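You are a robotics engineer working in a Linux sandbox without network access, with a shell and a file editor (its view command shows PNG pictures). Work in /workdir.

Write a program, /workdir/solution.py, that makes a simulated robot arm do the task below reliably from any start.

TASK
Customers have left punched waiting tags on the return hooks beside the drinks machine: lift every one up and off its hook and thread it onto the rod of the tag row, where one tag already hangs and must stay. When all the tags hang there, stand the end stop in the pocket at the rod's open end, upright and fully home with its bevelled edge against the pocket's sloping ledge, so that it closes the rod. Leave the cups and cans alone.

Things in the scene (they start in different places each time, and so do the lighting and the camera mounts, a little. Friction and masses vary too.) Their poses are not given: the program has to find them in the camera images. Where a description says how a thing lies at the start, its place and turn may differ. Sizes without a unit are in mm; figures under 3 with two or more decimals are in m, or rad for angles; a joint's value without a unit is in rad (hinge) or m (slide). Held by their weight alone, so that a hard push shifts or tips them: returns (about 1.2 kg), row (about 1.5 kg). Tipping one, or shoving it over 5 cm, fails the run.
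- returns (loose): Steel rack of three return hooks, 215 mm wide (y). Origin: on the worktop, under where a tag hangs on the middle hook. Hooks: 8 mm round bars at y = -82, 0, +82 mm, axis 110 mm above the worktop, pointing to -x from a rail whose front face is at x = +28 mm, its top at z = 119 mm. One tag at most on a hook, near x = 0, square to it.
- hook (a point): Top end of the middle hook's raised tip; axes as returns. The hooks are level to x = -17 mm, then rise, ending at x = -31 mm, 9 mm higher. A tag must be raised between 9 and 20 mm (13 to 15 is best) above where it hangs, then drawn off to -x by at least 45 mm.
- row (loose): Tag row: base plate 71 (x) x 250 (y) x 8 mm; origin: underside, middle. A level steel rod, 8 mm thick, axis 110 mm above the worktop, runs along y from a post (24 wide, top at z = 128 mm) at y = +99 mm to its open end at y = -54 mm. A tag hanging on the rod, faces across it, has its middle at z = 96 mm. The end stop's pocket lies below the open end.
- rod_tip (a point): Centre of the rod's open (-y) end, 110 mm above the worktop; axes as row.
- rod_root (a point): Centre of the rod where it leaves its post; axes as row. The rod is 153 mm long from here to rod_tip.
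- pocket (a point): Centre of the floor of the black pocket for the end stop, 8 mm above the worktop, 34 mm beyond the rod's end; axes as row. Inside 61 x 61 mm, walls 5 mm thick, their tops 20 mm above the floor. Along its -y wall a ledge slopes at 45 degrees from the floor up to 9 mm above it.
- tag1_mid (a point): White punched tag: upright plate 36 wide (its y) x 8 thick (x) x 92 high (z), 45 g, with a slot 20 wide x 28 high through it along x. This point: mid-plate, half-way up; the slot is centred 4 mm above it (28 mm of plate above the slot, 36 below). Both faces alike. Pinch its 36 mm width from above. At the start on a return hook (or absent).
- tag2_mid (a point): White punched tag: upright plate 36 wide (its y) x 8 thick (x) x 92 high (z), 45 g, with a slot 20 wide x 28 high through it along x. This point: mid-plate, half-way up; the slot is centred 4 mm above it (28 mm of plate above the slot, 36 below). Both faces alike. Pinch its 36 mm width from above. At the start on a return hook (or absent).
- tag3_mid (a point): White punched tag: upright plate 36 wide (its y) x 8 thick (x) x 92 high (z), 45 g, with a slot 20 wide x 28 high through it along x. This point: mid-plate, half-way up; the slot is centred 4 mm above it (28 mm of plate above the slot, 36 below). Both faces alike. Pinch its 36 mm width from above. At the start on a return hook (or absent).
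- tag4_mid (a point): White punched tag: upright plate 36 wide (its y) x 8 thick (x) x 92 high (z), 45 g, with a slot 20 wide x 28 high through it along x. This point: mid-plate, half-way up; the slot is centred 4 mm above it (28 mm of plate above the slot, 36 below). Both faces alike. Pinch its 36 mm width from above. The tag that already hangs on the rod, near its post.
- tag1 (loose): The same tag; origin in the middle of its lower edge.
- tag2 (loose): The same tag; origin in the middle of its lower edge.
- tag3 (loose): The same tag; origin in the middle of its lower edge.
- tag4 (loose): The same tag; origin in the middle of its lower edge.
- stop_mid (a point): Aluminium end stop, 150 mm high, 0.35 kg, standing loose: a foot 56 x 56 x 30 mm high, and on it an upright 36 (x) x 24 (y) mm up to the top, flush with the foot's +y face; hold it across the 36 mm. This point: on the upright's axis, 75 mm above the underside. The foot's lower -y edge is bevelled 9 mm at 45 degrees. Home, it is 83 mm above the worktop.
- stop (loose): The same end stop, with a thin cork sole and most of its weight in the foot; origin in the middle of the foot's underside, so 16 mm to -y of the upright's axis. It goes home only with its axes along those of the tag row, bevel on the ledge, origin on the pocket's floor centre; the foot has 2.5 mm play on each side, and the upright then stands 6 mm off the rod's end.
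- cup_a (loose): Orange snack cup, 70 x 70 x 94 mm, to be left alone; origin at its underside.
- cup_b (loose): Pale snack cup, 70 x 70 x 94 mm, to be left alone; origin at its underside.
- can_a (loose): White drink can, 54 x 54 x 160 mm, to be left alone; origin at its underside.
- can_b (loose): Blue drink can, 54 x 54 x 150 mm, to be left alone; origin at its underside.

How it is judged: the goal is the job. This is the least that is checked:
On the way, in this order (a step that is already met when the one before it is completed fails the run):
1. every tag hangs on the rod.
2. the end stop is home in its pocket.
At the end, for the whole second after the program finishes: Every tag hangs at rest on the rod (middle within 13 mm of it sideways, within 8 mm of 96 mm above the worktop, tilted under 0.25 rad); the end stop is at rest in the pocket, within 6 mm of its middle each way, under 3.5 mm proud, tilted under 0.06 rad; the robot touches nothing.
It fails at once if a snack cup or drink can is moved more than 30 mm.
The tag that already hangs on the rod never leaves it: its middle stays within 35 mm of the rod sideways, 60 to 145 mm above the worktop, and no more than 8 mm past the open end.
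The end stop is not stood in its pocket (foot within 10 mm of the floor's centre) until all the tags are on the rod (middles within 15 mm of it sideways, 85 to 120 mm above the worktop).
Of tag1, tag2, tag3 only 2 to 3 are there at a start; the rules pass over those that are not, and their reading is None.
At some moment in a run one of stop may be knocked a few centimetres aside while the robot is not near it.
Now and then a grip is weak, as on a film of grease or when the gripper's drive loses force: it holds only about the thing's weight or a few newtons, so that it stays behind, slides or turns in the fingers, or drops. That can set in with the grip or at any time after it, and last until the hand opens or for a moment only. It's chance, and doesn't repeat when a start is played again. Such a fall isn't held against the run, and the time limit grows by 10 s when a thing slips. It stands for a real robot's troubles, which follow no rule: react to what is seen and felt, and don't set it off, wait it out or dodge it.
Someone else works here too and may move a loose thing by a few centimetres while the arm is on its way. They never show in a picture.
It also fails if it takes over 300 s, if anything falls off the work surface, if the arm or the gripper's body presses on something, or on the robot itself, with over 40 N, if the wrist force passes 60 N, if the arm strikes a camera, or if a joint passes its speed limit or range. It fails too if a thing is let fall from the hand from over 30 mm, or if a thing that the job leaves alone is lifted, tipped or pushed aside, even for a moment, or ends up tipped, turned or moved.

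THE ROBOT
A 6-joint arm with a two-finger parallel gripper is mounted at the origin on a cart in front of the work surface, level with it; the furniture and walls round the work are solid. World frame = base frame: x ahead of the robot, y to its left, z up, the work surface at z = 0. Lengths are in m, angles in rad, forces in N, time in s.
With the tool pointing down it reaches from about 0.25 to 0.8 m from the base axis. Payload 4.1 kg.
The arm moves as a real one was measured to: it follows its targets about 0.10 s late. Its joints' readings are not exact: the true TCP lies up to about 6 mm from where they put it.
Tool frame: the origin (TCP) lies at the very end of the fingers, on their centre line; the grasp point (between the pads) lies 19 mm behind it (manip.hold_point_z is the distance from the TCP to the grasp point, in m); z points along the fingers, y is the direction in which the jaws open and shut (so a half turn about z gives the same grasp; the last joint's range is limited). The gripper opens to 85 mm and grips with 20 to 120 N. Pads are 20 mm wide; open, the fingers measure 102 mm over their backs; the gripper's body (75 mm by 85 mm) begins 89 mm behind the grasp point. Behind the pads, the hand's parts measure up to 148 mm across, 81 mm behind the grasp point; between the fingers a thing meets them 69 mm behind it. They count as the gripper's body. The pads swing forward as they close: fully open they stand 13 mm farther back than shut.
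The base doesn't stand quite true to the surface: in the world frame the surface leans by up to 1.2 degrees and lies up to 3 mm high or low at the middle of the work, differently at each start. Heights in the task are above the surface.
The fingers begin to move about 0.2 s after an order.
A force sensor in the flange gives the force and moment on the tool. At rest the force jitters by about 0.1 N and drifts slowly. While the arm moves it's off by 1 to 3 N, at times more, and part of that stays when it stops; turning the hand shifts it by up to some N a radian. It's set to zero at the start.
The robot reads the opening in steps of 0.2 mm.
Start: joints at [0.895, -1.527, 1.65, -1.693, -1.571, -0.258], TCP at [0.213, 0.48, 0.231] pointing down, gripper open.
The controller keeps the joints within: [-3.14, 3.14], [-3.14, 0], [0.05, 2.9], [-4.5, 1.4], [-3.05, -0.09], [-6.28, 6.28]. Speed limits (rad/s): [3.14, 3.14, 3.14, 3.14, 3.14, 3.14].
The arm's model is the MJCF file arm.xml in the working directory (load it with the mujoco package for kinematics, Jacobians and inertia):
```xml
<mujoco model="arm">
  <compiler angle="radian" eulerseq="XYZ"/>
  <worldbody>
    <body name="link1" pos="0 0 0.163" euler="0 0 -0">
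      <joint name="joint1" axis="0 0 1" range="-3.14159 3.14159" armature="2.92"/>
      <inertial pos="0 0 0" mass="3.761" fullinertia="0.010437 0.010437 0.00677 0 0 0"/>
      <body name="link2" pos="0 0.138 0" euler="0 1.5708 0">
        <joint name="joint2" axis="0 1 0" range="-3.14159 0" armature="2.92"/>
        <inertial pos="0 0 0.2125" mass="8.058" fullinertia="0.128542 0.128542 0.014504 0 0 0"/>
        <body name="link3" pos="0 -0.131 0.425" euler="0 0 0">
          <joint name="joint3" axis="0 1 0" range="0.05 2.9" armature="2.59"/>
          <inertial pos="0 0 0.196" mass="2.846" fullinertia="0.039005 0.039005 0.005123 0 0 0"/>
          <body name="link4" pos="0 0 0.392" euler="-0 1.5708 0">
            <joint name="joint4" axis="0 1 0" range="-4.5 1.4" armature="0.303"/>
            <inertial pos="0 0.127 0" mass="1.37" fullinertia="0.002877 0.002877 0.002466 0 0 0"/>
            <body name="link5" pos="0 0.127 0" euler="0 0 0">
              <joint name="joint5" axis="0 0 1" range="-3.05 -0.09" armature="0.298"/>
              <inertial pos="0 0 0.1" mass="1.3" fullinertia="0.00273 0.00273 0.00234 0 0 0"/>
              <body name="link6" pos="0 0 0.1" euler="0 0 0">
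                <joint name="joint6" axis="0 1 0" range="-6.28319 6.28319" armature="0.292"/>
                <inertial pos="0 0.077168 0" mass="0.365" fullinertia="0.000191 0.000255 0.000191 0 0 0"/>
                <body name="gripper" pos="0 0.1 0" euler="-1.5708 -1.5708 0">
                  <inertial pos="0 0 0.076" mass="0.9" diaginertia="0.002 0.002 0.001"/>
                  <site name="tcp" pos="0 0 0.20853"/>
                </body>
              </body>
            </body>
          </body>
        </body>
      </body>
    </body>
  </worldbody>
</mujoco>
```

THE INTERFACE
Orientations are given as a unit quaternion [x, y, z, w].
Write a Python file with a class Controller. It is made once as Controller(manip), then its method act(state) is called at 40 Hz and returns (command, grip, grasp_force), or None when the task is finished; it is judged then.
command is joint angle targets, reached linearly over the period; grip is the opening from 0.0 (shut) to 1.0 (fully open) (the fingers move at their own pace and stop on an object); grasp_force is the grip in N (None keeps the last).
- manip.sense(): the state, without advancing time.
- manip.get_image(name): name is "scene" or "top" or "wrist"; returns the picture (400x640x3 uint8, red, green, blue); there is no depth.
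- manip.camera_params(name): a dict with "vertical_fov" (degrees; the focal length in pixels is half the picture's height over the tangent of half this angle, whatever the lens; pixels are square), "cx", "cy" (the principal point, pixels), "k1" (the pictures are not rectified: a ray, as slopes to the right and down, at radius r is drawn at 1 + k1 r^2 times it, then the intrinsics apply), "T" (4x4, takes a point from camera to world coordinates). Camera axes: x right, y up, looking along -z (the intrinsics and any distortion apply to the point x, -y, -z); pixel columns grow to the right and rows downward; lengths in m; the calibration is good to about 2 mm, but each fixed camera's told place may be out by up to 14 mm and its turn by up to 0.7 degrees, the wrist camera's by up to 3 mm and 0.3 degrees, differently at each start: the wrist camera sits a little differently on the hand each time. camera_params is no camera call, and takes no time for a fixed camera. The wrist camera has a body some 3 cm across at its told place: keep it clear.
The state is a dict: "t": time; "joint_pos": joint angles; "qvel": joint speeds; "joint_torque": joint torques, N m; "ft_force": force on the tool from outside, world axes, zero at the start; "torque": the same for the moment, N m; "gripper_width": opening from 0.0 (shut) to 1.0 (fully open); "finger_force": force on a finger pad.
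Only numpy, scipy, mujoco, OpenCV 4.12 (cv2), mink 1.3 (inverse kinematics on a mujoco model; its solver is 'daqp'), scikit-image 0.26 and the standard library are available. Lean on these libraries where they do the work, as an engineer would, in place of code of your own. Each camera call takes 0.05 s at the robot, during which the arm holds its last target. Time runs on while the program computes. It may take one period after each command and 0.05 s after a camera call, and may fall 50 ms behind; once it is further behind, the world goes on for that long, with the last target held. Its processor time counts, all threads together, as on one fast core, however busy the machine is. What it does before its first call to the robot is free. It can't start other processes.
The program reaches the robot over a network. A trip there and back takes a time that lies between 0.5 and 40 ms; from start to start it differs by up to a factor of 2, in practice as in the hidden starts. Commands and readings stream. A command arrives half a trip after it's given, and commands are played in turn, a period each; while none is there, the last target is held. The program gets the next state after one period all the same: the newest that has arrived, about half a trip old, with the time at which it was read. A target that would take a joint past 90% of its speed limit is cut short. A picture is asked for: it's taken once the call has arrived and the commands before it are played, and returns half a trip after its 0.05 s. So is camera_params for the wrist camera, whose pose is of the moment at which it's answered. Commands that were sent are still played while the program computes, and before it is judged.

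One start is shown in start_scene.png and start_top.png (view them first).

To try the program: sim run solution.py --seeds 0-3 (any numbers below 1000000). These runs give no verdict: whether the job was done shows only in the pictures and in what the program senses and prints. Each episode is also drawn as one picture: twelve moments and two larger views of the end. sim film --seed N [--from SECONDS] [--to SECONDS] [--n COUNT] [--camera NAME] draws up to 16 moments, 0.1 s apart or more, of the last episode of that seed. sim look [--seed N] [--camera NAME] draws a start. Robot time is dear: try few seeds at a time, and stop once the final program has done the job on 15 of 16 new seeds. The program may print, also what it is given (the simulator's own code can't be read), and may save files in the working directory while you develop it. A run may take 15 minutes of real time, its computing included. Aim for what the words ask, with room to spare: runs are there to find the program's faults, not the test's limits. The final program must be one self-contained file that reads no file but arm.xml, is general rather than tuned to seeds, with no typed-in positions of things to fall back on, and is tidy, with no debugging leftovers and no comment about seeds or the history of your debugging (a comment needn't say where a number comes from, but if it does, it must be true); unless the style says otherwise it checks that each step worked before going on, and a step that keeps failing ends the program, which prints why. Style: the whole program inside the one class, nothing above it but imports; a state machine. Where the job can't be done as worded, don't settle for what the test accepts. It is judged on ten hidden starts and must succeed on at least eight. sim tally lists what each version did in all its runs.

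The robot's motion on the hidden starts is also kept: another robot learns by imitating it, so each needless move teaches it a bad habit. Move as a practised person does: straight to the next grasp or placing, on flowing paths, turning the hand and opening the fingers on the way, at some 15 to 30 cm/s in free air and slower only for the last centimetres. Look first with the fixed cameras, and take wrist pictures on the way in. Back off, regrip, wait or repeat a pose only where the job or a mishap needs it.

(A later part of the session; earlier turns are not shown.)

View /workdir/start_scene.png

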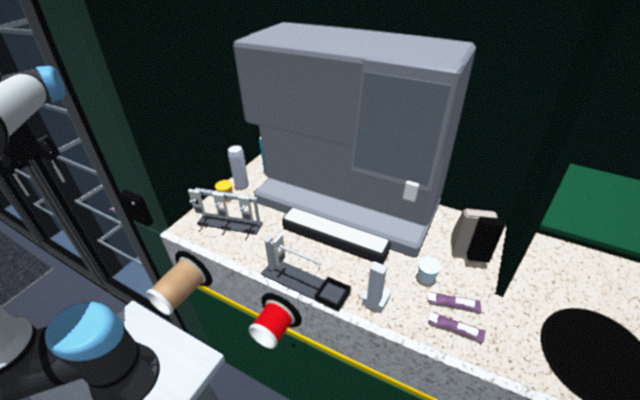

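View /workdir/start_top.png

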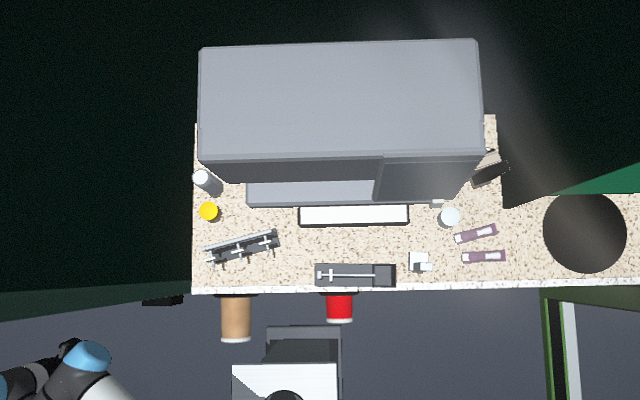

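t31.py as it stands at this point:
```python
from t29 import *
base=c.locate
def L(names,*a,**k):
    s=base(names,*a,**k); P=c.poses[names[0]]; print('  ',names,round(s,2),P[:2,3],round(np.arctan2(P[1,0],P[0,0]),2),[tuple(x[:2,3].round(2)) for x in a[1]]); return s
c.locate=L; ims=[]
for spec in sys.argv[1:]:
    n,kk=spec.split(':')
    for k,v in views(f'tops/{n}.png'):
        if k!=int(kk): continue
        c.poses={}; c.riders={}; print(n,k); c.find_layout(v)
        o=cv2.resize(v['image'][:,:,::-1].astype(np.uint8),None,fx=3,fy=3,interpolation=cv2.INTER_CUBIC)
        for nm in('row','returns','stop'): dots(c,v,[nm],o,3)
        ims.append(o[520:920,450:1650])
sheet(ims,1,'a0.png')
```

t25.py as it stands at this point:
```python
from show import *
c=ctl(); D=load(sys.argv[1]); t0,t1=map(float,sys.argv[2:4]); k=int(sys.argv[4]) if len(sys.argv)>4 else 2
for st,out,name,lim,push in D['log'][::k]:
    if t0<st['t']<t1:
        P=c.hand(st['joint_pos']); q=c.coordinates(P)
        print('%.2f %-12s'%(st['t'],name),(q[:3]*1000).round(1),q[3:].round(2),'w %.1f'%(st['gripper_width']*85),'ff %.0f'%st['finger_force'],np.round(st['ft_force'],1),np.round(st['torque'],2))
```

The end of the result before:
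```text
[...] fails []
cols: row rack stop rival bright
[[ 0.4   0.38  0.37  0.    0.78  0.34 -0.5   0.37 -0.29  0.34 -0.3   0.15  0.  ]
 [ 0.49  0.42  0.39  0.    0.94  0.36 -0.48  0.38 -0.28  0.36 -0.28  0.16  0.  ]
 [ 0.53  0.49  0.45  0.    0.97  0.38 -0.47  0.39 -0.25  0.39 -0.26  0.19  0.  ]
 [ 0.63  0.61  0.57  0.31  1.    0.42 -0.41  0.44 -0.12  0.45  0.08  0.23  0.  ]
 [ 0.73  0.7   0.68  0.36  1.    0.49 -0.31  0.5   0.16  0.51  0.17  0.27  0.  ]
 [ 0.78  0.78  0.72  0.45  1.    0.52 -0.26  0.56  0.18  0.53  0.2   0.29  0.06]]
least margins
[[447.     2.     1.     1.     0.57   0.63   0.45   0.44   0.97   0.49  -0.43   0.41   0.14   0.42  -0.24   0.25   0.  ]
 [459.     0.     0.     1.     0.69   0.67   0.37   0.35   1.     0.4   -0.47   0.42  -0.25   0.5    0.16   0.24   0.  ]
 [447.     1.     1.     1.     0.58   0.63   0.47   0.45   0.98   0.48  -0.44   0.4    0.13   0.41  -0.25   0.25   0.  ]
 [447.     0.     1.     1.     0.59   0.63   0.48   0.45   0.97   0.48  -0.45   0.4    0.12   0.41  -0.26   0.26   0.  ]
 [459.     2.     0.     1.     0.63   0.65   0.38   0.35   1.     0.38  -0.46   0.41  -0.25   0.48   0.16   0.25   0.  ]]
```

```bash
cd /workdir && python3 t31.py 447:0 459:0 | sed 's/np.float64//g'; python3 - <<'E'
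import pickle,numpy as np
O=pickle.load(open('/workdir/t29.pkl','rb')); import collections
for pen in (0,.02,.04,.06):
    M=[]; rk=[]
    for name,k,ok,ch,R in O:
        R=R[:3]; z=(R[:,2]>-.53)&(R[:,2]<-.25)&(R[:,1]>.335)&(R[:,1]<.56)
        if not z.any(): rk.append(-1); continue
        s=R[:,0]-pen*np.arange(len(R)); i=np.where(z)[0][s[z].argmax()]; rk.append(i)
        f=(np.linalg.norm(R[:,1:3]-R[i,1:3],axis=1)>.05)&(R[:,4]>-.7)
        if f.any(): M.append(s[i]-s[f].max())
    print(pen,np.sort(M)[:8].round(2),collections.Counter(rk))
E
```

View /workdir/a0.png

```text
447 0
   ['row'] 0.59 [0.4  0.12] 0.18 [((0.43), (-0.27)), ((0.4), (0.1)), ((0.52), (-0.5))]
   ['returns'] 0.63 [ 0.41 -0.26] -0.17 [((0.41), (-0.27)), ((0.5), (-0.52))]
   ['stop'] 0.34 [ 0.54 -0.54] -1.49 [((0.54), (-0.54))]
   ['stop'] 0.48 [ 0.48 -0.45] 1.12 [((0.48), (-0.45))]
   ['stop'] 0.45 [0.54 0.12] 2.75 [((0.54), (0.12))]
459 0
   ['row'] 0.69 [ 0.42 -0.25] -0.04 [((0.43), (-0.25)), ((0.52), (0.16)), ((0.51), (-0.58))]
   ['returns'] 0.66 [0.5  0.16] -0.34 [((0.49), (0.16)), ((0.5), (-0.57))]
   ['stop'] 0.29 [ 0.59 -0.53] 0.05 [((0.58), (-0.54))]
   ['stop'] 0.37 [ 0.4  -0.47] 0.2 [((0.4), (-0.46))]
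   ['stop'] 0.3 [ 0.42 -0.61] 0.07 [((0.44), (-0.62))]
0 [0.01 0.02 0.03 0.06 0.07 0.07 0.07 0.08] Counter({np.int64(0): 542, np.int64(1): 90, np.int64(2): 1})
0.02 [0.03 0.04 0.05 0.06 0.06 0.07 0.07 0.08] Counter({np.int64(0): 542, np.int64(1): 90, np.int64(2): 1})
0.04 [0.04 0.04 0.04 0.05 0.05 0.05 0.06 0.06] Counter({np.int64(0): 542, np.int64(1): 90, np.int64(2): 1})
0.06 [-0.    0.02  0.02  0.03  0.03  0.04  0.04  0.04] Counter({np.int64(0): 542, np.int64(1): 90, np.int64(2): 1})
```

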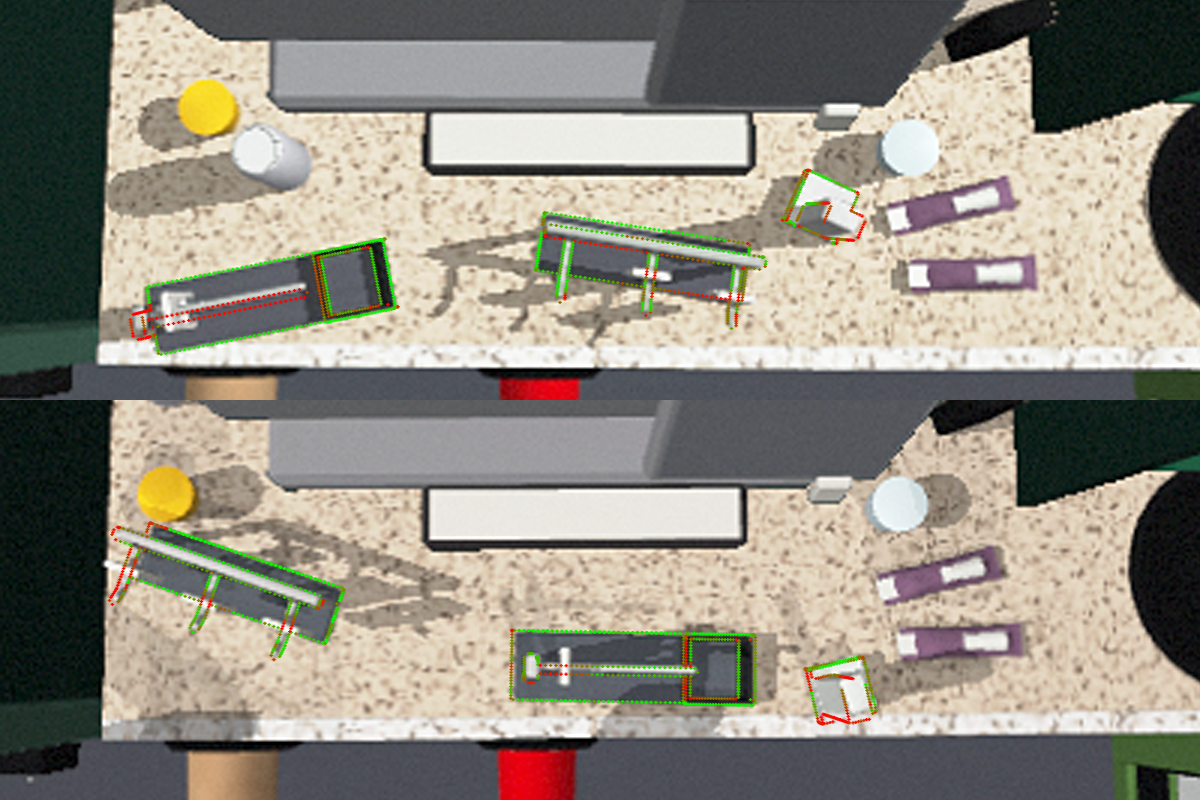

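```bash
cd /workdir && awk 'length>120{print FILENAME": "FNR}' solution.py; cp solution.py v6.py; sim run solution.py --seeds 304-307 | tee -a final.log | cut -c1-220
```

```text
seed 304: ran (38.39 s, 0.62 s of it while the program computed)
  peaks (forces smoothed over 0.04 s; joint_speed as a share of its limit): {'wrist_N': 13.32, 'joint_speed': 0.77}
  printed:
    5.0 s, middle tag: it is slipping on the hook
    Done at 37.1 s: 3 tags threaded and the stop is home.
seed 305: ran (38.58 s, 1.53 s of it while the program computed)
  peaks (forces smoothed over 0.04 s; joint_speed as a share of its limit): {'wrist_N': 14.75, 'joint_speed': 0.8}; upsets: ['stop was moved 32 mm at 12.3 s', 'stop knocked at 16.8 s']
  printed:
    28.6 s, stop: it has been moved
    Done at 37.3 s: 3 tags threaded and the stop is home.
seed 306: ran (29.92 s, 0.56 s of it while the program computed)
  peaks (forces smoothed over 0.04 s; joint_speed as a share of its limit): {'wrist_N': 17.25, 'joint_speed': 0.8}; upsets: ['stop was moved 31 mm at 7.9 s']
  printed:
    21.3 s, stop: it slipped as it was lifted
    Done at 28.6 s: 2 tags threaded and the stop is home.
seed 307: ran (27.13 s, 0.58 s of it while the program computed)
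  peaks (forces smoothed over 0.04 s; joint_speed as a share of its limit): {'wrist_N': 11.1, 'joint_speed': 0.79}
  printed:
    Done at 25.8 s: 2 tags threaded and the stop is home.
seed 304 drawn, picture: /workdir/pics/film_87_304.png
seed 305 drawn, picture: /workdir/pics/film_87_305.png
seed 306 drawn, picture: /workdir/pics/film_87_306.png
seed 307 drawn, picture: /workdir/pics/film_87_307.png
4 run
```

```bash
cd /workdir && cat > ends.py <<'E'
import sys,cv2,glob,numpy as np,os
ims=[]
for s in sys.argv[1:]:
    f=max(glob.glob(f'pics/film_*_{s}.png'),key=os.path.getmtime); im=cv2.imread(f); e=im[675:].copy(); sc=cv2.resize(im[450:675,900:1200],None,fx=2,fy=2,interpolation=cv2.INTER_CUBIC)
    e=np.hstack([e,sc]); cv2.putText(e,s,(10,50),0,1.2,(0,0,255),3); ims.append(e)
cv2.imwrite('a0.png',np.vstack(ims))
E
python3 ends.py 304 305 306 307; sim film --seed 306 --from 20.7 --to 21.4 --n 8 --camera wrist; sim film --seed 303 --from 20.8 --to 21.5 --n 8 --camera wrist; python3 t25.py 7486 31.5 32.4 2;  python3 show.py 7486 | grep -A6 "31.68"
```

View /workdir/a0.png

```text
picture: /workdir/pics/part_12_306.png
picture: /workdir/pics/part_13_303.png
31.53 grasp        [ 522.8 -444.2  108.8] [2.91 0.01 3.15] w 49.5 ff 0 [-3.4 -0.6 -0.4] [ 0.01 -0.03 -0.05]
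31.58 grasp        [ 522.8 -444.3  108.9] [2.91 0.01 3.15] w 42.2 ff 0 [-3.7 -0.4 -0.4] [ 0.02 -0.04 -0.06]
31.63 grasp        [ 522.8 -444.3  108.9] [2.91 0.01 3.15] w 35.0 ff 30 [-1.3  4.9 14.3] [ 1.2  -0.49 -0.04]
31.68 lift_stop    [ 523.  -444.3  109.1] [2.91 0.01 3.15] w 35.0 ff 31 [-2.9 -0.1  0.7] [ 0.01 -0.22 -0.05]
31.73 lift_stop    [ 523.  -444.3  109.1] [2.91 0.01 3.15] w 35.0 ff 31 [-2.8 -0.2  1. ] [ 0.01 -0.24 -0.06]
31.78 lift_stop    [ 523.  -444.3  109.1] [2.91 0.01 3.15] w 35.0 ff 31 [-2.7 -0.2  0.3] [-0.04 -0.23 -0.05]
31.83 lift_stop    [ 522.8 -444.2  109.3] [2.91 0.01 3.15] w 35.0 ff 30 [-3.5 -0.4 -3.4] [-0.03  0.02 -0.06]
31.88 lift_stop    [ 522.6 -444.   110.8] [2.91 0.01 3.15] w 35.0 ff 30 [-3.3 -0.6 -3.9] [ 0.01  0.04 -0.05]
31.93 lift_stop    [ 522.5 -443.9  114.5] [2.91 0.01 3.15] w 35.0 ff 30 [-3.2 -0.4 -3.2] [ 0.02  0.05 -0.06]
31.98 lift_stop    [ 522.5 -443.9  119.8] [2.91 0.01 3.15] w 34.8 ff 30 [-2.7 -0.3 -2.8] [ 0.02  0.02 -0.07]
32.03 lift_stop    [ 522.5 -444.   125.4] [2.91 0.01 3.15] w 34.6 ff 30 [-2.4 -1.  -2.6] [ 0.03  0.03 -0.06]
32.17 lift_stop    [ 522.6 -444.1  132.4] [2.91 0.01 3.15] w 34.2 ff 30 [-3.  -0.8 -2.2] [-0.    0.03 -0.07]
32.22 lift_stop    [ 522.5 -444.1  132.6] [2.91 0.01 3.15] w 34.2 ff 30 [-2.8 -0.8 -2.5] [-0.03 -0.02 -0.05]
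32.27 let_go       [ 522.1 -444.   132.6] [2.91 0.01 3.15] w 34.2 ff 30 [-1.9 -0.4  1.3] [ 0.03 -0.32 -0.05]
32.32 let_go       [ 521.4 -444.2  132.4] [2.91 0.01 3.15] w 34.2 ff 31 [-1.8 -0.3  2.7] [ 0.12 -0.34 -0.07]
32.37 let_go       [ 520.8 -444.3  132.1] [2.91 0.01 3.15] w 34.2 ff 31 [-1.9  0.   2.6] [ 0.14 -0.34 -0.05]
31.68 >> lift_stop stop
32.12    v19 stop score 0.52 hand [13.8 -0.0 -118.8] [90.1 -0.2 0.2] 4 ms
32.12    v19 stop score 0.57 hand [13.2 -0.1 -122.6] [90.1 -0.3 0.2] 20 ms
32.27 >> let_go stop
33.07 >> reach_stop stop
33.52    v20 stop score 0.63 world [511.2 -442.4 4.3] [-103.3 -0.4 0.7] 24 ms
33.52 >> grasp stop
```

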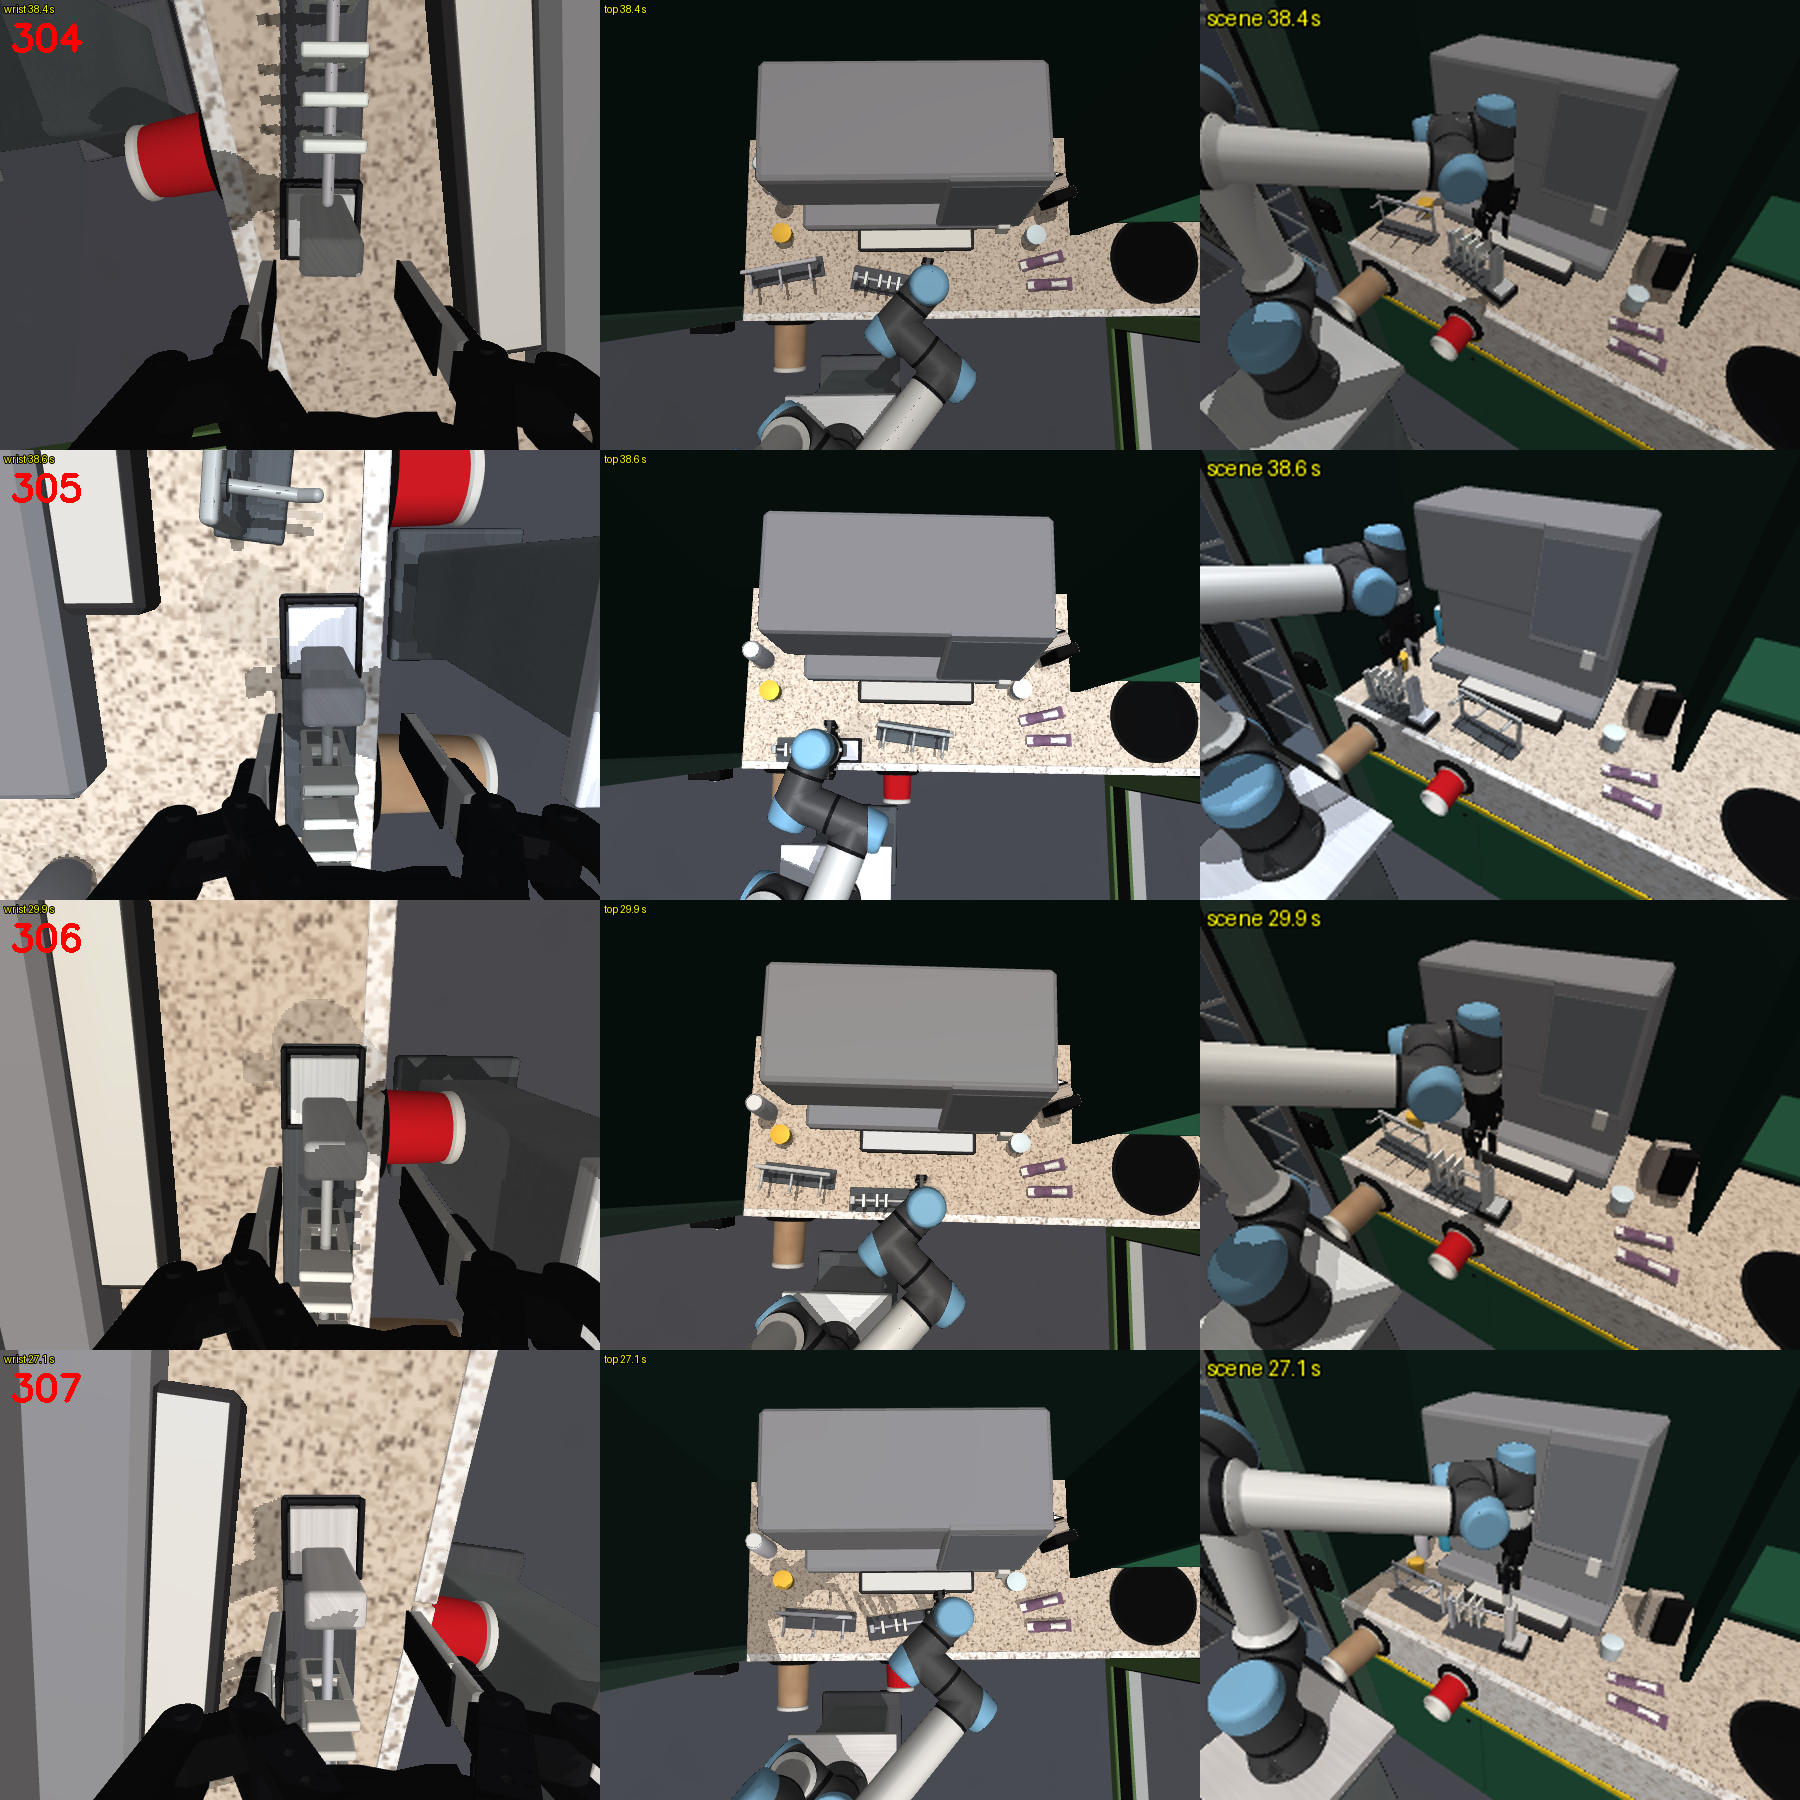

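```bash
cd /workdir && python3 -c "
import cv2,numpy as np
cv2.imwrite('a0.png',np.vstack([cv2.imread('pics/part_12_306.png'),cv2.imread('pics/part_13_303.png')]))"; python3 show.py 7816 | grep -A3 "lift_stop"; python3 show.py 7809 | grep -A3 "lift_stop"; python3 show.py 7808 | grep -A3 "lift_stop"; python3 show.py 7810 | grep -A3 "lift_stop"
```

View /workdir/a0.png

```text
31.29 >> lift_stop stop
31.69    v20 stop score 0.49 hand [37.1 0.2 -96.6] [89.5 -0.2 -10.9] 7 ms
31.69    v20 stop score 0.49 hand [37.1 0.2 -96.1] [89.4 -0.2 -10.7] 20 ms
31.69 >> bring_stop stop
31.91 >> lift_stop stop
32.29    v21 stop score 0.58 hand [16.0 -0.3 -103.7] [89.7 0.2 -0.3] 4 ms
32.29    v21 stop score 0.60 hand [16.0 -0.3 -102.9] [89.8 0.2 -0.2] 19 ms
32.29 >> bring_stop stop
28.69 >> lift_stop stop
29.07    v19 stop score 0.59 hand [16.5 0.2 -102.6] [89.7 -0.0 -0.0] 3 ms
29.07    v19 stop score 0.59 hand [16.5 0.1 -101.8] [89.7 0.1 0.2] 20 ms
29.07 >> bring_stop stop
23.70 >> lift_stop stop
24.07    v15 stop score 0.63 hand [-16.0 -0.4 -104.1] [-89.9 -0.1 0.3] 4 ms
24.07    v15 stop score 0.63 hand [-16.3 -0.3 -105.2] [-90.0 0.1 0.5] 20 ms
24.07 >> bring_stop stop
```

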